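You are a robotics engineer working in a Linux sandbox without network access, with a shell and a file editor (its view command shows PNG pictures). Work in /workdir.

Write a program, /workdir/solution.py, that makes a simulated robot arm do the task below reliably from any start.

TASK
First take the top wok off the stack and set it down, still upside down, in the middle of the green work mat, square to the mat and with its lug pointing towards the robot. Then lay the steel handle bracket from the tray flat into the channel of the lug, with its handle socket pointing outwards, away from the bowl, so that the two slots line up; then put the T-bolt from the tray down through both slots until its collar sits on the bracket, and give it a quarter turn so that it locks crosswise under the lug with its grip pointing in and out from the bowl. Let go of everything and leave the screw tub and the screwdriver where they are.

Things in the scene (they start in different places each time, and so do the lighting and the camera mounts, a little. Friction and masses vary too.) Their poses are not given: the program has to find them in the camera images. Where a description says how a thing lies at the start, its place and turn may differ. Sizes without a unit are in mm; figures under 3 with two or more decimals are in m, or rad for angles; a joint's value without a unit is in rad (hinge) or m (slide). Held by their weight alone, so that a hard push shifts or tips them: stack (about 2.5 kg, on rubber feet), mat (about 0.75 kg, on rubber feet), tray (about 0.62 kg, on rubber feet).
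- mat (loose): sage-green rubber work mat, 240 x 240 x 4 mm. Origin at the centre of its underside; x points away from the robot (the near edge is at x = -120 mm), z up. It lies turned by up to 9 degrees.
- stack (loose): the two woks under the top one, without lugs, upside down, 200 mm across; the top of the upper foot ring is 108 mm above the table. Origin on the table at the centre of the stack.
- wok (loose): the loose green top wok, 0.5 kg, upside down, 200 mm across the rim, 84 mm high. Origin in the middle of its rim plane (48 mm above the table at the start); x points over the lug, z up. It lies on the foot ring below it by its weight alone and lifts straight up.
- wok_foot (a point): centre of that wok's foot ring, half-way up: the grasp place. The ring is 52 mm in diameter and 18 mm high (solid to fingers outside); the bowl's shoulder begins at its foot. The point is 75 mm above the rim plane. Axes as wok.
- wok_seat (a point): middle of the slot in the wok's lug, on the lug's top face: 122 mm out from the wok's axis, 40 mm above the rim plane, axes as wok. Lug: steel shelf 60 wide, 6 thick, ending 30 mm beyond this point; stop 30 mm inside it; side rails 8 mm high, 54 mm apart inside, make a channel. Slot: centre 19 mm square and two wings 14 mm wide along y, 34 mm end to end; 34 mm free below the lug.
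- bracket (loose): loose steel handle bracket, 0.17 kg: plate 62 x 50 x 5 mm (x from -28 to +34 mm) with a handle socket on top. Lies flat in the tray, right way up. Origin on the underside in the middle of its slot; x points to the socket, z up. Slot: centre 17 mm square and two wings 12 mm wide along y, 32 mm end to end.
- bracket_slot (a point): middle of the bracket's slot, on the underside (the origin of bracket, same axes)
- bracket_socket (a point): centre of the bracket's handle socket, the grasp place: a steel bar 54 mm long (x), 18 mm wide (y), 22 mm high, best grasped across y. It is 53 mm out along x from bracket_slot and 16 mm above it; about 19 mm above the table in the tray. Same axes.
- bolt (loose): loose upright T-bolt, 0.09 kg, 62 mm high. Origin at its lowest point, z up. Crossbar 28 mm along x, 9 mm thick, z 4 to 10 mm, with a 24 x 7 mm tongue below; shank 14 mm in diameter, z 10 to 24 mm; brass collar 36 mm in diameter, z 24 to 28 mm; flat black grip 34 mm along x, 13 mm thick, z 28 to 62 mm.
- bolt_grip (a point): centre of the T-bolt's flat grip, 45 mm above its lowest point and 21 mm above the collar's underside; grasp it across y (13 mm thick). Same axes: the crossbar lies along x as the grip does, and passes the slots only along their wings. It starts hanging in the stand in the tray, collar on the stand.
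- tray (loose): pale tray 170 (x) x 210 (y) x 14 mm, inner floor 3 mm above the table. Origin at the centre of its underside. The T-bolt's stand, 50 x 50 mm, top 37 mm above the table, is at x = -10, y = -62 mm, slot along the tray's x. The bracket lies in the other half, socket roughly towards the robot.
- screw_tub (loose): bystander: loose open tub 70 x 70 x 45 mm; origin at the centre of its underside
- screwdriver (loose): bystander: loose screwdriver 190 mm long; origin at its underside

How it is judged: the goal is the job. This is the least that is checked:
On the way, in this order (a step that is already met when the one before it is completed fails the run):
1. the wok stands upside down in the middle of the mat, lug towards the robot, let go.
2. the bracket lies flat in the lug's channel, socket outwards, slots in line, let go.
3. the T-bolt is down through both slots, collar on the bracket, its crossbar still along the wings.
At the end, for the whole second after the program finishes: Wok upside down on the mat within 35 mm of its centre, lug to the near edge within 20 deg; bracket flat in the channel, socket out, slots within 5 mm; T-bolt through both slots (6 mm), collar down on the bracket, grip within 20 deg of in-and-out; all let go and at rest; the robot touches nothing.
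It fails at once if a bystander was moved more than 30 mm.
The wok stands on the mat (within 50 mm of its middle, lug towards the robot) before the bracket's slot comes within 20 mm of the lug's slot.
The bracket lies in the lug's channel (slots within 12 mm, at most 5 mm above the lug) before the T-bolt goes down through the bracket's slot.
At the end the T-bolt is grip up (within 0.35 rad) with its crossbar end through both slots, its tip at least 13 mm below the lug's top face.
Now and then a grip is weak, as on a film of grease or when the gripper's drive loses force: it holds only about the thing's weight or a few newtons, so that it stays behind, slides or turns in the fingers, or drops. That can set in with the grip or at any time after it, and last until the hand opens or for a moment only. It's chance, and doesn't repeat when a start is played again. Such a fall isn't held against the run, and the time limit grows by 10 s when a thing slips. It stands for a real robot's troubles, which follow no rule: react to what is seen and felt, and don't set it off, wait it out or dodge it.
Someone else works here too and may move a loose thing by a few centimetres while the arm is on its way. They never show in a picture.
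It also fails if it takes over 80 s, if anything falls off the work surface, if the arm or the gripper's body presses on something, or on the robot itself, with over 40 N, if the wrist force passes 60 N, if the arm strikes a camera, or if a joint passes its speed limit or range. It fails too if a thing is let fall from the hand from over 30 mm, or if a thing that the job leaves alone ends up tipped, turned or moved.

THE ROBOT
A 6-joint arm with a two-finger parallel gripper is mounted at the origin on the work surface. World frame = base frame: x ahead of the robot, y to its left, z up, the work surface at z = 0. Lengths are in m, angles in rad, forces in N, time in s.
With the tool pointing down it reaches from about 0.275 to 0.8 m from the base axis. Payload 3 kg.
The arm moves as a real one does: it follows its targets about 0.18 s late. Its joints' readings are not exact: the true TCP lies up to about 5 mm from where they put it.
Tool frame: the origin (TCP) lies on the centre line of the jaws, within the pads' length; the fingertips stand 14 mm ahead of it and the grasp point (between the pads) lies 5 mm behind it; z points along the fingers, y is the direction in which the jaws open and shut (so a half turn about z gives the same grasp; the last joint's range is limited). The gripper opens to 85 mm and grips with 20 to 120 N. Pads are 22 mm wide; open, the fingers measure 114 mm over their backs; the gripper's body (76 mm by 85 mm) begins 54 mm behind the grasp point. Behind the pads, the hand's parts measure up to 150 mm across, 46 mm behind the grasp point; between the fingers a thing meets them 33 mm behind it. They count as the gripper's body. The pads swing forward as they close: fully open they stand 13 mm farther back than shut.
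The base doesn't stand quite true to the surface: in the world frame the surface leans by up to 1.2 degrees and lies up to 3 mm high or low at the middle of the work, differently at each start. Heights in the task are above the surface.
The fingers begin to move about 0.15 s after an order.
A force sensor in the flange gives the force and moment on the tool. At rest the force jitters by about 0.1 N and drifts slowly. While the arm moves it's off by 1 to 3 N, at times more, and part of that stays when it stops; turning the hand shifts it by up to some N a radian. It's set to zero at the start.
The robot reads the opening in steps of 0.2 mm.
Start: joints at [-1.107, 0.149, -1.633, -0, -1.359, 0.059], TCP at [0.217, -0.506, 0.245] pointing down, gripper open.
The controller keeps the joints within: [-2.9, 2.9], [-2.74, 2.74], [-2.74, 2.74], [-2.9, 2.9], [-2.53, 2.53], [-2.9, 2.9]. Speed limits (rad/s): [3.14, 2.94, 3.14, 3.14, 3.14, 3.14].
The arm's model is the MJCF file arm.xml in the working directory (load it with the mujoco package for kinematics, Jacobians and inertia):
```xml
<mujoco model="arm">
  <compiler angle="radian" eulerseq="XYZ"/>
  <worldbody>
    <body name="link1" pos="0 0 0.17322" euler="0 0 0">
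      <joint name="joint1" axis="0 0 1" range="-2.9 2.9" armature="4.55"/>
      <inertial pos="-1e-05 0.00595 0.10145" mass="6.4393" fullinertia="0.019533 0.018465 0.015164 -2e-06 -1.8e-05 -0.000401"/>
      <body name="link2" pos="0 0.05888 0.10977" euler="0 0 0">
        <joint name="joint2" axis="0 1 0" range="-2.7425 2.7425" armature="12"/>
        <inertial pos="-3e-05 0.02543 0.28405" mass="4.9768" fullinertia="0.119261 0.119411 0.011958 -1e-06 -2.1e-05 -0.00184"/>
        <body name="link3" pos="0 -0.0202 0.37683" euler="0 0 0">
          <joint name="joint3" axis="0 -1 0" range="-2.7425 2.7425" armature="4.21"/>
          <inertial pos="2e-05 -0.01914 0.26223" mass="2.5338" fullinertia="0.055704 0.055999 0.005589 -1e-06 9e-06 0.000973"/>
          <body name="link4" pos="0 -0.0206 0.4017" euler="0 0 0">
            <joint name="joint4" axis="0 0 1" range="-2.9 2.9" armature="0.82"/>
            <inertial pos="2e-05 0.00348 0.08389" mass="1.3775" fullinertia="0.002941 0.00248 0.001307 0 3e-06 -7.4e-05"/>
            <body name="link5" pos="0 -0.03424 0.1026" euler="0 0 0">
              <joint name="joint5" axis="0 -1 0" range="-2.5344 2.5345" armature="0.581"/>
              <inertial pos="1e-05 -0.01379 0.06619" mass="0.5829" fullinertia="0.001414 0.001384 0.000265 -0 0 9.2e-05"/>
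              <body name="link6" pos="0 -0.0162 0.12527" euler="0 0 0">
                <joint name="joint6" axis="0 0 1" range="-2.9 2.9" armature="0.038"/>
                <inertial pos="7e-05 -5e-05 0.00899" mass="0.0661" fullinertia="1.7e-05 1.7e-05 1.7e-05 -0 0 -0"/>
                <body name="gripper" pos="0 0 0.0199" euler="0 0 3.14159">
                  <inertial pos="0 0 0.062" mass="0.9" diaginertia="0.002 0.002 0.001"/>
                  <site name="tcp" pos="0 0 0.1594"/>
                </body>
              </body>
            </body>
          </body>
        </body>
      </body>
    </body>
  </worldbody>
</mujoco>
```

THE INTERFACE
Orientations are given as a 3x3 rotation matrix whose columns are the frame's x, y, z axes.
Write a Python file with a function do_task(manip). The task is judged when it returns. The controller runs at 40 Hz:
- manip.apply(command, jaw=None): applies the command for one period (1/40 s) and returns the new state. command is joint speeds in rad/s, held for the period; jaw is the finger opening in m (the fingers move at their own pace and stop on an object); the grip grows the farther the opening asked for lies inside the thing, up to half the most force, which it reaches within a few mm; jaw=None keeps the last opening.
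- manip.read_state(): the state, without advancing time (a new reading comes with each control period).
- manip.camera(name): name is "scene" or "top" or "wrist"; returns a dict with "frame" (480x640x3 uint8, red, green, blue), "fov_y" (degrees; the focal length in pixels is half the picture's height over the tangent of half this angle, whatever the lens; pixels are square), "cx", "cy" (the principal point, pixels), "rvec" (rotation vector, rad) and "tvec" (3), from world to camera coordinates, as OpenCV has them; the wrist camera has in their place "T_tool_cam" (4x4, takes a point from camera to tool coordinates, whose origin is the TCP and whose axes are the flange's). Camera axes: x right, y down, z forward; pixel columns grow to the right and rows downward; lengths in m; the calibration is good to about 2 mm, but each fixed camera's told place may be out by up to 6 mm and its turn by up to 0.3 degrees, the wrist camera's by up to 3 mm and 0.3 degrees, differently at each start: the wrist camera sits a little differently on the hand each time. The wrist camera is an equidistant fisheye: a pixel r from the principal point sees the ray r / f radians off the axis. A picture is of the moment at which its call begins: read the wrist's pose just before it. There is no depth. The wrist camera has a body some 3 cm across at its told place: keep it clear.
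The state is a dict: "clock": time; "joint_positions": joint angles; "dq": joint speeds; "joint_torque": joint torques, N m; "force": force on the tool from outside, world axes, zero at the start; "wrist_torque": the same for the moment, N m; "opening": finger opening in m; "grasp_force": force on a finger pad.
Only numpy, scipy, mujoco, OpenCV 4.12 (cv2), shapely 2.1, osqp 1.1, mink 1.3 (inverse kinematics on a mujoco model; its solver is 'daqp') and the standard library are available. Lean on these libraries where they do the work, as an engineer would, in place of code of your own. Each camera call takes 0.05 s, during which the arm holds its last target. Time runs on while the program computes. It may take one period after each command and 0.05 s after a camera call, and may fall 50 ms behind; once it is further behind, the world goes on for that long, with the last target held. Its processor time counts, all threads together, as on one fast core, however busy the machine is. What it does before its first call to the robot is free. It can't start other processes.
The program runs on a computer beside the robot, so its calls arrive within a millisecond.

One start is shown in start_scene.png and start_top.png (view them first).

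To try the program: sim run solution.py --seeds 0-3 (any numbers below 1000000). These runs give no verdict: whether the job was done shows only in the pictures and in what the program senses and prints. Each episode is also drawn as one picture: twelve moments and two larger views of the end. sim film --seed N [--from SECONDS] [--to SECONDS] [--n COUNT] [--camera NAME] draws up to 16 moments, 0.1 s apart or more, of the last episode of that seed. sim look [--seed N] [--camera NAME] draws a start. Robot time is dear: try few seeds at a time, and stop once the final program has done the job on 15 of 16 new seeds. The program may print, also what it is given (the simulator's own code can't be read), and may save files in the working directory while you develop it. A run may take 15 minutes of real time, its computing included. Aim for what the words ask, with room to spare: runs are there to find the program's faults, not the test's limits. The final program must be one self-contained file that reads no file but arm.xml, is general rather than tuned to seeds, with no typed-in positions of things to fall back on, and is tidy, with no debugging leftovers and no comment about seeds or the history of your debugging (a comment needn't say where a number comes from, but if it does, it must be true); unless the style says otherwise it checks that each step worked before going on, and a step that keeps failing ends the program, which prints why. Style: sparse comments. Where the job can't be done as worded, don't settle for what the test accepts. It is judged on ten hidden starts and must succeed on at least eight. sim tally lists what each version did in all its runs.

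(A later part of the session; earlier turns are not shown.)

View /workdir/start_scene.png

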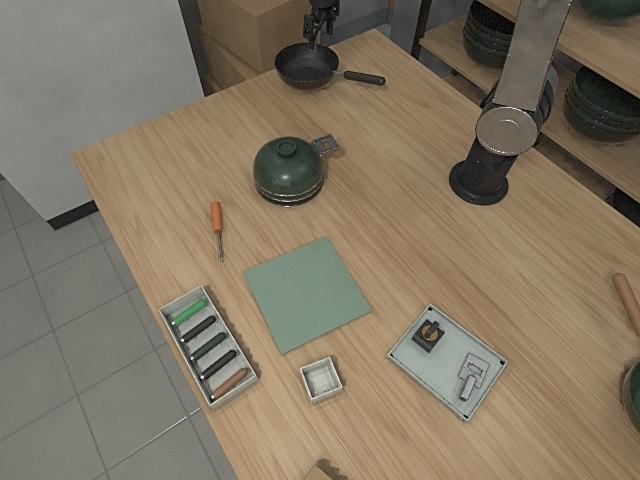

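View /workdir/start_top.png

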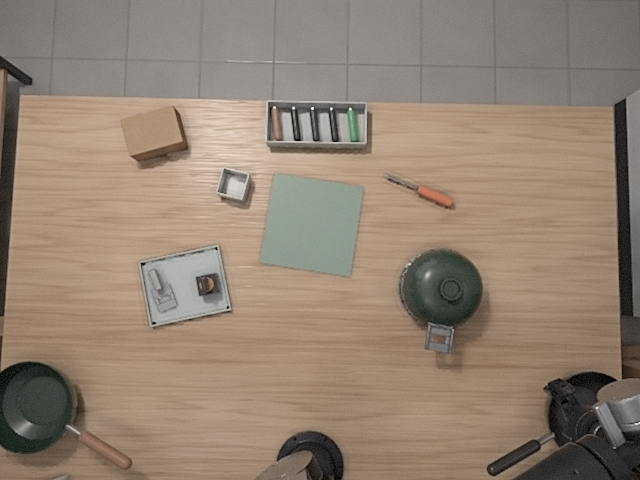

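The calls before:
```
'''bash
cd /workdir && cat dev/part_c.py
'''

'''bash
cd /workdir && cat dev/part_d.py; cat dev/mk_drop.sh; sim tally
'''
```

```text
# ---------------------------------------------------------------- the robot

class Robot:
    WRIST_LIMIT = 2.87
    JOINT_SPEEDS = np.array([1.5, 1.3, 1.5, 2.0, 2.0, 2.5])
    FRICTION = np.array([11.7, 22.5, 11.2, 3.7, 2.25, 0.8])  # N m
    WIND_UP = np.array([1.0, 0.95, 1.2, 0.9, 0.62, 0.45]) * 1e-3  # rad s of error to build up that torque

    def __init__(self, manip):
        self.manip = manip
        self.config = mink.Configuration(mujoco.MjModel.from_xml_path("arm.xml"))
        self.task = mink.FrameTask("tcp", "site", position_cost=1.0, orientation_cost=1.0)
        self.state = manip.read_state()
        self.q = np.array(self.state["joint_positions"])
        self.home, self.sent, self.boost = self.q.copy(), self.q.copy(), np.zeros(6)
        self.camera_fix, self.camera_offset = np.eye(4), 0.0
        self.width = None  # the opening at which a thing is held

    def forward(self, q):
        self.config.update(q)
        return self.config.get_transform_frame_to_world("tcp", "site").as_matrix()

    def inverse(self, T, q):
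        self.config.update(q)
        self.task.set_target(mink.SE3.from_matrix(T))
        for _ in range(40):
            dq = mink.solve_ik(self.config, [self.task], 1.0, "daqp", damping=1e-6, limits=[])
            size = np.abs(dq).max()
            self.config.integrate_inplace(dq, min(1.0, 0.4 / max(size, 1e-9)))
            if size < 2e-3:
                return self.config.q.copy()
        raise StepFailed("a pose is out of the arm's reach")

    def joints_for(self, T):
        """Joints for a tool pose; a turn that the last joint can't make is cut short."""
        seed = self.home.copy()
        seed[0] = np.arctan2(T[1, 3], T[0, 3])
        seed[5] = wrap(seed[0] - yaw_of(T))
        q = self.inverse(T, seed)
        q[5] = min(wrap(q[5]) + 2 * np.pi * np.arange(-1, 2),
                   key=lambda a: max(abs(a) - self.WRIST_LIMIT, 0) + 0.01 * abs(a - self.q[5]))
        q[5] = np.clip(q[5], -self.WRIST_LIMIT, self.WRIST_LIMIT)
        return q

    def reachable(self, T):
        return self.forward(self.joints_for(T))

    @property
    def tool(self):
        return self.forward(np.array(self.state["joint_positions"]))

    @property
    def target(self):
        return self.forward(self.q)

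    @property
    def push(self):
        return self.state["force"][2]

    def tick(self, q=None, jaw=None):
        q = self.q if q is None else q
        if (np.abs(q) > self.config.model.jnt_range[:, 1] - 0.015).any():
            raise StepFailed("a joint would leave its range")
        lead = self.boost / 0.09
        self.boost = self.boost - lead * DT
        speeds = np.clip((q + lead - self.sent) / DT, -2.7, 2.7)
        self.q, self.sent = q, self.sent + speeds * DT
        self.state = self.manip.apply(speeds, jaw)
        if self.width is not None and self.state["opening"] < self.width - 4 * MM:
            self.width = None
            raise StepFailed("the thing slipped out of the fingers")

    def unstick(self, q):
        """A joint that reverses sticks until its servo has wound through the friction: give it a short lead."""
        model, data = self.config.model, self.config.data
        self.config.update(self.q)
        mujoco.mj_forward(model, data)
        way = np.sign(q - self.q) * (np.abs(q - self.q) > 2e-4)
        for _ in range(20):
            if (way * self.state["dq"] > -0.012).all():
                break
            self.tick()
        wound = way * (self.state["joint_torque"] - data.qfrc_bias) / self.FRICTION
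        stuck = np.abs(self.state["dq"]) < 0.02
        self.boost = way * stuck * np.clip(0.7 - wound, 0, 1.7) * self.WIND_UP

    def step_to(self, T):
        self.tick(self.inverse(T, self.q))

    def wait(self, seconds):
        for _ in range(round(seconds / DT)):
            self.tick()

    def settle(self, tolerance=1.5 * MM):
        for _ in range(32):
            distance, angle = gap(self.tool, self.target)
            if distance < tolerance and angle < 6 * tolerance and np.abs(self.state["dq"]).max() < 0.03:
                break
            self.tick()

    @staticmethod
    def profile(seconds):
        u = np.linspace(0, 1, int(seconds / DT) + 2)[1:]
        return np.minimum(u ** 3 * (10 - 15 * u + 6 * u ** 2), 1)

    def duration(self, q, accel):
        distance = gap(self.target, self.forward(q))[0]
        turn = (np.abs(q - self.q) / self.JOINT_SPEEDS).max()
        return max(0.2, np.sqrt(5.8 * distance / accel), 1.88 * turn, np.sqrt(1.2 * turn))

    def travel(self, T, accel=2.0):
        """Move through free space, evenly in the joints."""
        start, end = self.q, self.joints_for(T)
        for s in self.profile(self.duration(end, accel)):
            self.tick(start + s * (end - start))

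    def move(self, T, accel=0.8, limit=np.inf):
        """Move in a straight line, giving up on meeting more than the limit of force from below."""
        start, end = self.target, self.inverse(T, self.q)
        self.unstick(end)
        rest = self.push
        slerp = Slerp([0, 1], Rotation.from_matrix([start[:3, :3], T[:3, :3]]))
        for s in self.profile(self.duration(end, accel)):
            self.step_to(pose(start[:3, 3] + s * (T - start)[:3, 3], rotvec=slerp(s).as_rotvec()))
            if self.push - rest > limit:
                self.step_to(shift(z=3 * MM) @ self.tool)
                raise StepFailed("the hand met something on the way down")

    def spin(self, yaw):
        """Turn the hand with the last joint alone, so that the TCP stays put."""
        start, turn = self.q, np.r_[0, 0, 0, 0, 0, -yaw]
        for s in self.profile(self.duration(start + turn, 1.0)):
            self.tick(start + s * turn)
        self.wait(0.3)

    def rise_to(self, height):
        if height > self.target[2, 3] + MM:
            self.move(shift(z=height - self.target[2, 3]) @ self.target)

    def weigh(self):
        """The upward force on the hand, once it stands still."""
        self.settle()
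        readings = []
        for _ in range(3):
            self.tick()
            readings.append(self.push)
        return np.mean(readings)

    def creep(self, legs, stop=lambda: False):
        """Go straight up or down in legs of (rise, speed). Halts and returns True if stop() says so."""
        start, z = self.target, 0.0
        self.unstick(self.inverse(shift(z=sum(rise for rise, _ in legs)) @ start, self.q))
        for rise, speed in legs:
            count = max(1, round(abs(rise) / speed / DT))
            for _ in range(count):
                z += rise / count
                self.step_to(shift(z=z) @ start)
                if stop():
                    self.step_to(shift(z=self.tool[2, 3] - start[2, 3] - 0.5 * MM * np.sign(rise)) @ start)
                    return True
        return False

    def touch(self, expected, margin=0.008, speed=0.016):
        """Go down until something pushes back, slowest around the expected distance."""
        rest = self.weigh()
        legs = [(-max(expected - MM, 0), speed), (-margin - 2.5 * MM, speed / 2)]
        return self.creep(legs, lambda: self.push - rest > 2.2)

    def ease_off(self):
        """Take the pressure off a thing that has just been set down."""
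        self.unstick(self.inverse(shift(z=0.01) @ self.target, self.q))
        self.wait(0.3)

    def set_jaw(self, opening):
        """Order an opening and wait until the fingers stand still."""
        self.width = None
        self.tick(jaw=opening)
        self.wait(0.2)
        for _ in range(40):
            before = self.state["opening"]
            self.wait(0.05)
            if abs(self.state["opening"] - before) < 0.5 * MM:
                break

    def grip(self, width):
        """Close gently, giving way upwards, for the pads swing forward as they squeeze."""
        rest = self.weigh()
        self.tick(jaw=width + 4 * MM)
        self.unstick(self.inverse(shift(z=0.01) @ self.target, self.q))
        for _ in range(20):
            if self.state["opening"] < width + 14 * MM:
                break
            self.tick()
        for squeeze in np.r_[np.linspace(-3, 4, 9), 6, [10] * 8] * MM:
            give = shift(z=0.4 * MM * (self.push - rest > 5))
            self.tick(self.inverse(give @ self.target, self.q), width - squeeze)
        if not -3.5 * MM < self.state["opening"] - width < 6 * MM:
            raise StepFailed(f"the fingers closed to {self.state['opening'] / MM:.1f} mm, not {width / MM:.0f}")
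        self.width = width - MM
        return rest

    def top_view(self):
        shot = self.manip.camera("top")
        return View(shot, inv(pose(np.ravel(shot["tvec"]), rotvec=np.ravel(shot["rvec"]))))

    def look(self):
        self.settle(2 * MM)
        self.state = self.manip.read_state()
        shot, tool = self.manip.camera("wrist"), self.tool
        T = tool @ self.camera_fix @ np.array(shot["T_tool_cam"])
        return View(shot, T, fisheye=True, blockers=[(hand_model(self.state["opening"]), tool)])

    def look_down_on(self, T, yaw, height, accel=2.0):
        """Put the wrist camera straight over T, the TCP that much above it, and take a picture."""
        self.travel(pose(T[:3, 3] + (0, 0, height), yaw) @ shift(-self.camera_offset) @ DOWN, accel)
        return self.look()

    def calibrate(self):
        """Shift the wrist camera's told place so that the fingertips appear where they are."""
        self.set_jaw(0.065)
        view = self.look()
        fingers, tool = view.blockers.pop()
        fingers.boxes = fingers.boxes[:0]
        seen, support = fit(view, fingers, tool, spread(3, 3, 0.001, 0.1))
        if support < 0.5 or gap(seen, tool)[0] > 8 * MM:
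            raise StepFailed("the wrist camera can't make out the fingertips")
        self.camera_fix = inv(seen) @ tool @ self.camera_fix
        self.camera_offset = (inv(seen) @ view.T)[0, 3]
```

```text
# ---------------------------------------------------------------- the job

SEAT = shift(0.122, 0, 0.040)
ON_MAT = pose((0, 0, 0.004), np.pi)
IN_STAND = shift(-0.010, -0.062, 0.013)
SEATED = shift(z=0.005 - 0.024)
RESTING = spread(5, 6, 1, 5)
LOCATED = spread(3, 1.5, 0.7, 3)
FALLEN = spread(8, 10, 10, 8)
SURE, LIKELY = 0.68, 0.55  # support of a fit
TRIES = 4


class Part:
    """A thing to be carried: where it is grasped, and how it may slide (mm) or pivot (degrees) in the pads."""

    def __init__(self, name, model, width, opening, x, tips, yaw, freedom, sure, slides, pivots):
        self.name, self.model, self.width, self.opening = name, model, width, opening
        self.grasp = pose((x, 0, tips + finger_tip(width)), yaw) @ DOWN
        self.freedom, self.sure = freedom, sure  # of a fit in the hand
        self.slips = [shift(z=slide * MM) @ pose(rotvec=(0, -pivot * DEG, 0)) for slide in slides for pivot in pivots]


WOK_PART = Part("wok", WOK, width=0.052, opening=0.08, x=0, tips=0.070, yaw=np.pi / 2,
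                freedom=spread(2.5, 2.5, 2, 2), sure=0.68, slides=(0, 4, 8, 12), pivots=(-6, 0, 6))
BRACKET_PART = Part("bracket", BRACKET, width=0.018, opening=0.034, x=0.040, tips=0.009, yaw=np.pi,
                    freedom=spread(2.5, 3, 3, 2), sure=0.72, slides=(0, 6), pivots=(0, 7, 14, 22, 32, 45, 60))
BOLT_PART = Part("bolt", BOLT, width=0.013, opening=0.04, x=0, tips=0.039, yaw=0,
                 freedom=np.r_[0.7 * MM, MM, 0.4 * MM, 0.1 * DEG, 0.7 * DEG, 0.2 * DEG], sure=0.6,
                 slides=range(0, 21, 2), pivots=(0,))
FALLEN_BOLTS = {angle: Part("bolt", model, width=0.034, opening=0.05, x=x, tips=tips, yaw=0,
                            freedom=spread(2, 2, 2, 1), sure=0.55, slides=(0, 4), pivots=(-10, 0, 10))
                for angle, model, x, tips in ((GRIP_DOWN, BOLT_GRIP_DOWN, -0.021, 0.005),
                                              (TIP_DOWN, BOLT_TIP_DOWN, -0.024, 0.019))}


def steadied(T, within):
    """The pose without its tilt, if that is too small to be told from the measuring error."""
    return level(T) if tilt_of(T) < within else T


def plumb(tool, within):
    return steadied(tool @ DOWN, within) @ DOWN


def bearing(T):
    return np.arctan2(T[1, 3], T[0, 3])


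def facing(T, yaw):
    """T or its half turn, whichever points more nearly along yaw."""
    return T if np.cos(yaw_of(T) - yaw) >= 0 else T @ pose(yaw=np.pi)


def misfit(T, goal):
    """How far T is from the goal: sideways, upwards, and in turn."""
    D = inv(goal) @ T
    return np.hypot(D[0, 3], D[1, 3]), D[2, 3], abs(yaw_of(D))


def best_of(fits):
    return max(fits, key=lambda f: f[1])


def find(name, view, model, T, radius=0.07, turn=32, freedom=RESTING, least=LIKELY):
    """A resting thing's pose: where it is expected or, if it has been moved, somewhere near."""
    best = locate(view, model, T, 0.008, turns(6, 3), freedom, 1 * MM)
    if best[1] < SURE:
        best = best_of([best, locate(view, model, T, radius, turns(turn, 4), freedom)])
    if best[1] < least:
        raise StepFailed(f"the {name} is not where it was expected")
    return best[0]


def find_wok(view, T):
    lug = find("wok", view, LUG, steadied(T, 5 * DEG) @ SEAT)
    return wok_from_lug(view, lug, spread(2, 3, 1.5, 1))[0]


def wok_from_lug(view, lug, freedom):
    return locate(view, WOK, steadied(lug, 3 * DEG) @ inv(SEAT), 0.004, turns(1, 1), freedom, 1.2 * MM)


def find_bracket(view, T):
    return find("bracket", view, BRACKET, steadied(T, 4 * DEG))


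def find_bolt(view, T, least=LIKELY, freedom=LOCATED):
    return find("bolt", view, BOLT, level(T), 0.06, 90, freedom, least)


class Job:
    def __init__(self, manip):
        self.robot = Robot(manip)
        self.step = self.prepare
        self.part = self.held = None  # the part in work, and its pose in the hand
        self.lost = {}  # by name, about where the hand last left a part

    # ---- handling

    def approach(self, part, T, hover, finder):
        """Hover over a part until it is seen to be under the fingers; returns its pose."""
        robot = self.robot
        robot.tick(jaw=part.opening)
        for _ in range(4):
            robot.travel(shift(z=hover) @ self.grasp_pose(part, T))
            before, T = T, finder(robot.look(), T)
            if gap(before @ part.grasp, T @ part.grasp)[0] < 6 * MM:
                return T
        raise StepFailed(f"the {part.name} does not keep still")

    def grasp_pose(self, part, T):
        return self.robot.reachable(plumb(T @ part.grasp, 5 * DEG))

    def grasp(self, part, T):
        """Go down from the hover and grip; returns the force reading of the empty hand."""
        robot, goal = self.robot, self.grasp_pose(part, T)
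        robot.move(shift(z=0.6 * (robot.target - goal)[2, 3]) @ goal, limit=8)
        robot.move(goal, 0.4, limit=8)
        self.part, self.held = part, inv(part.grasp)
        return robot.grip(part.width)

    def measure_held(self, view):
        """Update the held part's pose in the hand; returns how far it has slid and turned since."""
        part, tool, before = self.part, self.robot.tool, self.held

        def tried(held):
            return locate(view, part.model, tool @ held, 2 * part.freedom[0], [0], part.freedom, 0.7 * MM, count=1)

        T, support = fit(view, part.model, tool @ before, part.freedom)
        if support < part.sure or gap(tool @ before, T)[0] > 2 * part.freedom[0]:
            T, support = best_of([(T, support)] + [tried(slip @ before) for slip in part.slips])
        unmoved = gap(tool @ before, T)[0] < 1.5 * MM
        if support < part.sure - (0.25 if unmoved else 0.1):
            self.held = None
            raise StepFailed(f"the {part.name} has turned away in the fingers")
        view.blockers.append((part.model, T))
        self.held = inv(tool) @ T
        return gap(before, self.held)

    def placing(self, T):
        """The tool's pose that puts the held part at T."""
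        return T @ inv(DOWN @ steadied(DOWN @ self.held, 2.5 * DEG))

    def lift_off(self, rise, speed, rest=-np.inf):
        """Lift a little and see that the part comes along, and nothing else with it."""
        robot, name = self.robot, self.part.name

        def caught():
            return robot.push - rest < -3.2

        def weak():
            return robot.state["grasp_force"] < 15

        if robot.creep([(rise, speed)], lambda: caught() or weak()):
            raise StepFailed(f"the grip on the {name} is weak" if weak() else f"the {name} is caught")
        slid, turned = self.measure_held(robot.look())
        if slid > 6 * MM or turned > 7 * DEG:
            raise StepFailed(f"the {name} slides in the fingers")

    def release(self, rise):
        T = self.robot.tool @ self.held
        self.robot.set_jaw(self.part.opening)
        self.lost[self.part.name], self.part = T, None
        self.robot.rise_to(self.robot.target[2, 3] + rise)
        return T

    def recover(self):
        """After a failed try: set down what is still held, and get the hand clear."""
        robot, part = self.robot, self.part
        if part is not None:
            if robot.width is not None:
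                {BRACKET_PART: self.lay_bracket_back, BOLT_PART: self.put_bolt_back}.get(part, self.set_down)()
            self.lost[part.name], self.part = robot.tool @ inv(part.grasp), None
            robot.set_jaw(part.opening)
        robot.rise_to(0.15)

    def set_down(self):
        self.robot.touch(self.robot.target[2, 3] - self.part.grasp[2, 3] - self.mat[2, 3], 0.015, 0.025)

    def prepare(self):
        self.wok, self.mat, self.tray, self.clear_strip = survey(self.robot.top_view())
        self.robot.calibrate()
        self.step = self.place_wok

    # ---- the wok

    def place_wok(self):
        robot, part = self.robot, WOK_PART
        robot.tick(jaw=part.opening)
        first = "wok" not in self.lost
        if not first:
            self.wok = self.seek_wok(self.lost["wok"])
        self.lost["wok"] = self.wok
        view = robot.look_down_on(self.wok @ shift(0.04), yaw_of(self.wok @ part.grasp), 0.16)
        self.wok = self.approach(part, find_wok(view, self.wok), 0.03, find_wok)
        if first:
            self.mat[2, 3] = self.wok[2, 3] - 0.048
        self.grasp(part, self.wok)
        self.lift_off(0.010, 0.03)
        goal = level(self.mat) @ ON_MAT @ part.grasp
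        clearance = 0.03 if misfit(robot.target, goal)[0] < 0.06 else 0.123
        robot.rise_to(goal[2, 3] + clearance)
        robot.travel(shift(z=clearance) @ goal, 1.5)
        robot.move(shift(z=0.03) @ goal)
        view = robot.look()
        self.measure_held(view)
        self.mat = find("mat", view, MAT, self.mat, turn=16)
        robot.move(shift(z=0.009) @ level(self.mat) @ ON_MAT @ inv(self.held), 0.4, limit=8)
        if not robot.touch(0.008, 0.02, 0.028):
            raise StepFailed("the wok did not meet the mat")
        self.wok = self.release(0.06)
        view = robot.look()
        self.wok = find_wok(view, self.wok)
        self.check_wok(view, 0.015, 6 * DEG)
        self.step = self.place_bracket

    def seek_wok(self, near):
        """Find the wok again: on the table, back on the stack, or leaning on something."""
        near = pose((*near[:2, 3], self.mat[2, 3]), yaw_of(near))
        view = self.robot.look_down_on(near @ shift(0.05), yaw_of(near @ WOK_PART.grasp), 0.25)
        best = None, 0.0
        for height, freedom in ((0.003, LOCATED), (0.048, LOCATED), (0.025, FALLEN), (-0.015, FALLEN)):
            lug, support = locate(view, LUG, near @ shift(z=height) @ SEAT, 0.13, turns(60, 6), freedom, 2 * MM)
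            if support > LIKELY:
                best = best_of([best, wok_from_lug(view, lug, freedom)])
            if best[1] > SURE + 0.05:
                break
        if best[1] < LIKELY:
            raise StepFailed("the wok is not to be found")
        view.blockers.append((WOK, best[0]))
        if misfit(best[0], self.mat)[0] < 0.1:
            self.mat = find("mat", view, MAT, self.mat, 0.1, 16)
        return best[0]

    def check_wok(self, view, distance, angle):
        view.blockers.append((WOK, self.wok))
        self.mat = find("mat", view, MAT, self.mat, turn=16)
        off, _, turned = misfit(self.wok, self.mat @ ON_MAT)
        print("wok on mat", round(off / MM, 1), round(turned / DEG, 1))  #DBG
        if off > distance or turned > angle or tilt_of(self.wok) > 5 * DEG:
            self.lost["wok"], self.step = self.wok, self.place_wok
            raise StepFailed(f"the wok is {off / MM:.0f} mm and {turned / DEG:.0f} degrees off the mat's middle")

    def follow_seat(self, view, seat):
        """Take note of where the lug is now; if the wok has been moved, see that it is still in place."""
        off, _, turned = misfit(seat, self.wok @ SEAT)
        self.wok = level(seat) @ inv(SEAT)
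        if off > 0.01 or turned > 4 * DEG:
            self.check_wok(view, 0.025, 12 * DEG)

    # ---- the bracket

    def seek_bracket(self):
        """Look for the bracket where it was lost, on the lug, and in the tray."""
        robot = self.robot
        robot.tick(jaw=0.085)
        if "bracket" in self.lost:
            near = shift(*self.lost["bracket"][:2, 3], self.tray[2, 3] + 0.002)
            view = robot.look_down_on(near, bearing(near), 0.2)
            for place, radius, freedom in ((near, 0.13, RESTING), (self.wok @ SEAT, 0.03, FALLEN), (near, 0.13, FALLEN)):
                T, support = locate(view, BRACKET, level(place), radius, turns(180, 6), freedom, 2 * MM, count=4)
                if support > SURE:
                    return T
        view = robot.look_down_on(self.tray @ shift(0.015, 0.02), bearing(self.tray), 0.16)
        self.tray = level(find("tray", view, TRAY, self.tray, turn=20))
        T, support = locate(view, BRACKET, self.tray @ shift(z=0.003), 0.085, turns(180, 5), LOCATED, 1.8 * MM, count=4)
        if support < LIKELY:
            raise StepFailed("the bracket is not to be found lying right way up")
        return T

    def place_bracket(self):
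        robot, part = self.robot, BRACKET_PART
        bracket = self.approach(part, self.seek_bracket(), 0.08, find_bracket)
        if bracket[2, 3] < self.tray[2, 3] + 0.02:
            self.bracket_bed = level(self.grasp_pose(part, bracket) @ inv(part.grasp))
        self.grasp(part, bracket)
        self.lift_off(0.013, 0.03)
        seat = level(self.wok @ SEAT)
        side = np.sign((inv(seat) @ bracket)[1, 3])
        beside = shift(0.02, side * 0.065, 0.048) @ part.grasp
        robot.rise_to(max((seat @ beside)[2, 3], self.tray[2, 3] + 0.112))
        for _ in range(3):
            robot.travel(seat @ beside, 1.5)
            view = robot.look()
            self.measure_bracket(view)
            seat = level(find("lug", view, LUG, seat))
            self.follow_seat(view, seat)
            if self.lower_bracket(seat):
                break
            robot.creep([(0.008, 0.03)])
            robot.rise_to((seat @ beside)[2, 3])
        else:
            raise StepFailed("the bracket will not go into the channel")
        self.release(0.045)
        self.bracket = find("bracket", robot.look(), BRACKET, seat, freedom=LOCATED)
        off, high, turned = misfit(self.bracket, seat)
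        print("bracket in seat", (inv(seat) @ self.bracket)[:3, 3] / MM, round(turned / DEG, 1))  #DBG
        if off > 3 * MM or high > 3 * MM or turned > 4 * DEG or tilt_of(self.bracket) > 4 * DEG:
            raise StepFailed(f"the bracket is {off / MM:.1f} mm beside and {high / MM:.1f} mm above its seat")
        self.seat_from_bracket = inv(self.bracket) @ seat
        robot.rise_to(self.tray[2, 3] + 0.125)
        self.step = self.insert_bolt

    def lower_bracket(self, seat):
        """Lower the held bracket into the channel; False if the lug has moved or something is in the way."""
        robot = self.robot
        robot.move(self.placing(seat @ shift(z=0.036)))
        robot.move(self.placing(seat @ shift(z=0.018)), 0.4)
        view = robot.look()
        self.measure_bracket(view)
        seen, support = fit(view, LUG, seat, spread(1, 0.5, 0.1, 0.5))
        print("lug at hover", (inv(seat) @ seen)[:3, 3] / MM, round(support, 2))  #DBG
        if support < 0.5 or misfit(seen, seat)[0] > 2 * MM:
            return False
        robot.move(self.placing(shift(*(seen - seat)[:2, 3] / 2, 0.011) @ seat), 0.3, limit=6)
        touched = robot.touch(0.011)
        print("bracket at touch", touched, (inv(seat) @ robot.tool @ self.held)[:3, 3] / MM)  #DBG
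        return touched and misfit(robot.tool @ self.held, seat)[1] < 4 * MM

    def measure_bracket(self, view):
        self.measure_held(view)
        if gap(self.held, inv(BRACKET_PART.grasp))[1] > 20 * DEG:
            raise StepFailed("the bracket has tipped in the fingers")

    def lay_bracket_back(self):
        """Return the bracket to where it lay; if it hangs tipped, lay it over about its lower edge."""
        robot, bed, grasp = self.robot, self.bracket_bed, BRACKET_PART.grasp
        tipped = 75 * DEG if self.held is None else gap(self.held, inv(grasp))[1]
        edge = np.array([-0.028, 0, 0])

        def holding_at(angle):
            lever = grasp[:3, 3] - edge
            return bed @ shift(*transform(pose(rotvec=(0, -angle, 0)), lever) - lever) @ grasp

        if robot.target[2, 3] > bed[2, 3] + 0.05:
            over = shift(z=0.095) @ holding_at(tipped)
            robot.rise_to(over[2, 3])
            robot.travel(over, 1.2)
            robot.move(shift(z=0.025) @ holding_at(tipped), limit=8)
        rest = robot.weigh()
        robot.touch(robot.target[2, 3] - (bed @ grasp)[2, 3], speed=0.03)
        angles = np.arange(tipped, 5 * DEG, -DEG)
        path = [T for T in map(holding_at, angles) if T[2, 3] < robot.target[2, 3] + 2 * MM]
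        if len(path) > 10:
            robot.tick(jaw=robot.state["opening"] + 0.7 * MM)
            aside = (robot.target - path[0])[:2, 3]
            for T in path:
                T = shift(*aside) @ T
                if robot.push - rest > 10:
                    T[2, 3] = robot.tool[2, 3]
                robot.step_to(T)
            robot.settle()

    # ---- the bolt

    def seek_bolt(self):
        """The pose of the bolt, upright: in its stand or wherever it has got to. A fallen bolt is stood up."""
        robot = self.robot
        robot.tick(jaw=0.05)
        in_stand = facing(self.tray @ IN_STAND, bearing(self.tray))
        lost = self.lost.get("bolt", in_stand)
        floor = shift(*lost[:2, 3], (self.tray[2, 3] + self.mat[2, 3]) / 2)
        for place in (in_stand, self.bracket @ SEATED, self.bracket):
            if misfit(lost, place)[0] < 0.03:
                place = facing(place, bearing(place))
                view = robot.look_down_on(place @ shift(0.02), yaw_of(place), 0.115)
                with suppress(StepFailed):
                    return find_bolt(view, place, SURE - 0.05)
        view = robot.look_down_on(floor, bearing(floor), 0.2)
        for angle, model in ((GRIP_DOWN, BOLT_GRIP_DOWN), (TIP_DOWN, BOLT_TIP_DOWN), (0, BOLT)):
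            T, support = locate(view, model, floor, 0.12, turns(180, 8), spread(5, 4, 3, 5), 2 * MM, count=4)
            if support > SURE - 0.04:
                return self.stand_bolt_up(T, angle) if angle else T
        raise StepFailed("the bolt is not to be found")

    def stand_bolt_up(self, T, angle):
        """Take the lying bolt to the clear strip and set it on its tip by tilting the hand."""
        robot, part = self.robot, FALLEN_BOLTS[angle]

        def find_lying(view, T):
            return level(find("fallen bolt", view, part.model, level(T), 0.03))

        T = self.approach(part, T, 0.07, find_lying)
        self.grasp(part, T)
        self.lift_off(0.012, 0.03)
        spot = shift(z=T[2, 3]) @ self.clear_strip
        robot.rise_to(0.115)
        robot.travel(shift(z=0.115 - (spot @ part.grasp)[2, 3]) @ spot @ part.grasp, 1.5)
        if angle > TIP_DOWN:
            # One tilt can't turn it far enough: lay it down and grasp it anew with the hand leaning the other way.
            robot.move(shift(z=0.018) @ spot @ part.grasp, limit=8)
            robot.touch(0.014, 0.02, 0.03)
            spot = level(self.release(0.05))
            slant = shift(-0.015, 0, 0.012) @ pose(rotvec=(0, TIP_DOWN - angle, 0)) @ DOWN @ shift(z=-finger_tip(part.width))
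            robot.move(spot @ slant @ shift(z=-0.04))
            spot = level(find("fallen bolt", robot.look(), part.model, spot, 0.02, 12))
            robot.move(spot @ slant, 0.3, limit=8)
            self.part, self.held = part, inv(slant)
            robot.grip(part.width)
            robot.creep([(0.01, 0.03)])
            robot.rise_to(0.08)
        upright = spot @ pose(yaw=-np.pi / 2)
        standing = upright @ inv(self.held @ lying(angle))
        robot.move(shift(z=0.04) @ standing)
        robot.move(shift(z=0.014) @ standing, 0.4, limit=6)
        if not robot.touch(0.01, 0.02, 0.016):
            raise StepFailed("the bolt did not meet the table")
        robot.ease_off()
        upright = level(robot.tool @ self.held @ lying(angle))
        self.release(0)
        robot.move(robot.target @ shift(z=-0.045))
        robot.rise_to(0.15)
        upright = facing(upright, bearing(upright) + np.pi / 4)
        return find_bolt(robot.look_down_on(upright @ shift(0.04), yaw_of(upright), 0.13), upright, SURE - 0.05, RESTING)

    def find_in_stand(self, view, T):
        """The bolt's pose, but square to the stand and in the middle of its slot, so that it lifts out freely."""
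        bolt = find_bolt(view, T)
        view.blockers.append((BOLT, bolt))
        stand = find("stand", view, STAND, level(bolt) @ shift(z=-IN_STAND[2, 3]), 0.01, 20, LOCATED)
        self.tray = facing(level(stand), yaw_of(self.tray)) @ shift(*-IN_STAND[:2, 3])
        along = (inv(stand) @ bolt)[0, 3]
        return pose((*(level(stand) @ shift(along))[:2, 3], bolt[2, 3]), yaw_of(stand))

    def put_bolt_back(self):
        robot, bed = self.robot, self.bolt_bed
        held = inv(BOLT_PART.grasp) if self.held is None else self.held
        if misfit(robot.tool @ held, bed)[0] > 0.01:
            over = shift(z=0.07) @ bed @ inv(held)
            robot.rise_to(over[2, 3])
            robot.travel(over, 1.2)
            robot.move(shift(z=0.03) @ bed @ inv(held), 0.4)
        robot.touch((robot.target @ held)[2, 3] - bed[2, 3], 0.0)

    def see_bracket(self, view):
        try:
            self.bracket = level(find("bracket", view, BRACKET, self.bracket, freedom=LOCATED))
        except StepFailed:
            self.step = self.place_bracket
            raise

    def check_bracket(self, view):
        """If the bracket has been moved, see that the lug has gone with it."""
        seat = self.bracket @ self.seat_from_bracket
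        if misfit(seat, self.wok @ SEAT)[0] > 4 * MM:
            view.blockers.append((BRACKET, self.bracket))
            seat = level(find("lug", view, LUG, seat, freedom=LOCATED))
            self.seat_from_bracket = inv(self.bracket) @ seat
            self.follow_seat(view, seat)
            if misfit(self.bracket, seat)[0] > 3.5 * MM:
                self.step = self.place_bracket
                raise StepFailed("the bracket has slid out of line with the lug")

    def insert_bolt(self):
        robot, part = self.robot, BOLT_PART
        bolt = self.seek_bolt()
        off, high, _ = misfit(bolt, self.bracket @ SEATED)
        if off < 5 * MM and high < 5 * MM:
            self.bolt, self.step = bolt, self.turn_bolt
            return
        in_stand = bolt[2, 3] > self.tray[2, 3] + 0.006 and misfit(bolt, self.tray @ IN_STAND)[0] < 0.07
        self.bolt_bed = self.approach(part, bolt, 0.035, self.find_in_stand if in_stand else find_bolt)
        self.lift_off(0.030 if in_stand else 0.012, 0.024, self.grasp(part, self.bolt_bed))
        side = np.sign((inv(self.bracket) @ self.bolt_bed)[1, 3])
        across = pose(yaw=-side * np.pi / 2)

        def aim(view):
            """See both bolt and bracket in one picture; returns the tool's pose for the seated bolt."""
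            self.measure_held(view)
            self.see_bracket(view)
            towards_seat = shift(*0.25 * self.seat_from_bracket[:2, 3])
            return self.placing(self.bracket @ towards_seat @ SEATED @ across)

        robot.rise_to(self.bracket[2, 3] + (0.075 if in_stand else 0.105))
        for _ in range(3):
            view = robot.look_down_on(self.bracket, yaw_of(self.bracket @ across), 0.03 + self.held[2, 3], 1.5)
            goal = aim(view)
            self.check_bracket(view)
            robot.move(shift(z=0.05) @ goal)
            robot.move(shift(z=0.036) @ goal, 0.4)
            before, goal = goal, aim(robot.look())
            print("bolt aim", (goal - before)[:3, 3] / MM, "held", self.held[:3, 3] / MM, round(self.held[0, 2] / DEG, 1))  #DBG
            if gap(before, goal)[0] < 4 * MM:
                robot.move(shift(z=0.027) @ goal, 0.3)
                touched = robot.touch(0.027)
                print("bolt at touch", touched, (robot.tool - goal)[:3, 3] / MM)  #DBG
                if touched and (robot.tool - goal)[2, 3] < 5 * MM:
                    self.bolt, self.step = robot.tool @ self.held, self.turn_bolt
                    return
                robot.creep([(0.012, 0.03)])
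            robot.rise_to(goal[2, 3] + 0.05)
        raise StepFailed("the bolt will not go through the slots")

    def turn_bolt(self):
        robot, part = self.robot, BOLT_PART
        if self.part is part and (tilt_of(robot.tool @ DOWN) > 3 * DEG or abs(self.held[0, 3]) > 2 * MM):
            self.release(0.04)
        if self.part is None:
            self.bolt = self.approach(part, facing(self.bolt, bearing(self.bolt)), 0.035, find_bolt)
            self.grasp(part, self.bolt)
        robot.spin(wrap(yaw_of(facing(self.bracket, bearing(self.bracket))) - yaw_of(robot.target)))
        self.bolt = self.release(0.045)
        view = robot.look()
        self.bolt = find_bolt(view, self.bolt)
        view.blockers.append((BOLT, self.bolt))
        self.bracket, support = fit(view, BRACKET, self.bracket, LOCATED)
        if support < LIKELY:
            self.bracket = find("bracket", view, BRACKET, self.bracket, freedom=LOCATED)
        off, high, turned = misfit(facing(self.bolt, yaw_of(self.bracket)), self.bracket @ SEATED)
        print("bolt final", np.array([off / MM, high / MM, turned / DEG]))  #DBG
        if off > 4.5 * MM or high > 3.5 * MM or turned > 8 * DEG:
            raise StepFailed(f"the bolt is {off / MM:.0f} mm aside, {high / MM:.0f} mm high, {turned / DEG:.0f} degrees off")
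        self.step = None


def do_task(manip):
    job, failures = Job(manip), Counter()
    while job.step is not None:
        name = job.step.__name__
        try:
            job.step()
            print(f"{job.robot.state['clock']:.1f} s, {name}: done")
        except StepFailed as failure:
            failures[name] += 1
            print(f"{job.robot.state['clock']:.1f} s, {name}: {failure}")
            for _ in range(3):
                try:
                    job.recover()
                    break
                except StepFailed as trouble:
                    print(f"  while getting clear: {trouble}")
            if failures[name] == TRIES:
                print(f"giving up: {name} keeps failing")
                return
# usage: mk_drop.sh PART DIST TICKS JAW
cd /workdir; cat dev/rec.py > dev/drop.py; cat >> dev/drop.py <<F
_J=[None]; _D={}
_ji=Job.__init__
def _ji2(self,m): _ji(self,m); _J[0]=self; _D.clear()
Job.__init__=_ji2
def _meddle(st,jaw):
    j=_J[0]
    if 'n' in _D:
        _D['n']+=1
        return $1.width-.01 if _D['n']==$3 else jaw
    if j is not None and j.part is $1 and j.robot.width:
        p=j.robot.tool[:2,3]; _D.setdefault('p',p)
        if np.linalg.norm(p-_D['p'])>$2: _D['n']=0; print('LOOSEN',st['clock']); return $4
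    return jaw
F
version 1, dev/e1.py: 1 runs, on seeds 1; peak wrist force 1 N, highest fall 0 mm, largest shift of a thing to be left alone 0 mm
version 2, dev/rec.py: 1 runs, on seeds 1; peak wrist force 51 N, highest fall 18 mm, largest shift of a thing to be left alone 14 mm
version 3, dev/e2.py: 1 runs, on seeds 2; peak wrist force 2 N, highest fall 0 mm, largest shift of a thing to be left alone 0 mm
version 4, dev/rec.py: 2 runs, on seeds 2-3; peak wrist force 66 N, highest fall 0 mm, largest shift of a thing to be left alone 0 mm
version 5, dev/e2.py: 1 runs, on seeds 4; peak wrist force 1 N, highest fall 0 mm, largest shift of a thing to be left alone 0 mm
version 6, dev/rec.py: 2 runs, on seeds 2-3; peak wrist force 49 N, highest fall 0 mm, largest shift of a thing to be left alone 0 mm
version 7, dev/rec.py: 3 runs, on seeds 3-5; peak wrist force 27 N, highest fall 1 mm, largest shift of a thing to be left alone 0 mm
version 8, dev/rec.py: 4 runs, on seeds 6-9; peak wrist force 31 N, highest fall 0 mm, largest shift of a thing to be left alone 0 mm
version 9, dev/e3.py: 2 runs, on seeds 10-11; peak wrist force 10 N, highest fall 81 mm, largest shift of a thing to be left alone 0 mm
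version 10, dev/drop.py: 1 runs, on seeds 12; peak wrist force 26 N, highest fall 48 mm, largest shift of a thing to be left alone 0 mm
version 11, dev/drop.py: 1 runs, on seeds 9; peak wrist force 25 N, highest fall 58 mm, largest shift of a thing to be left alone 0 mm
The program as it stands hasn't run.
```

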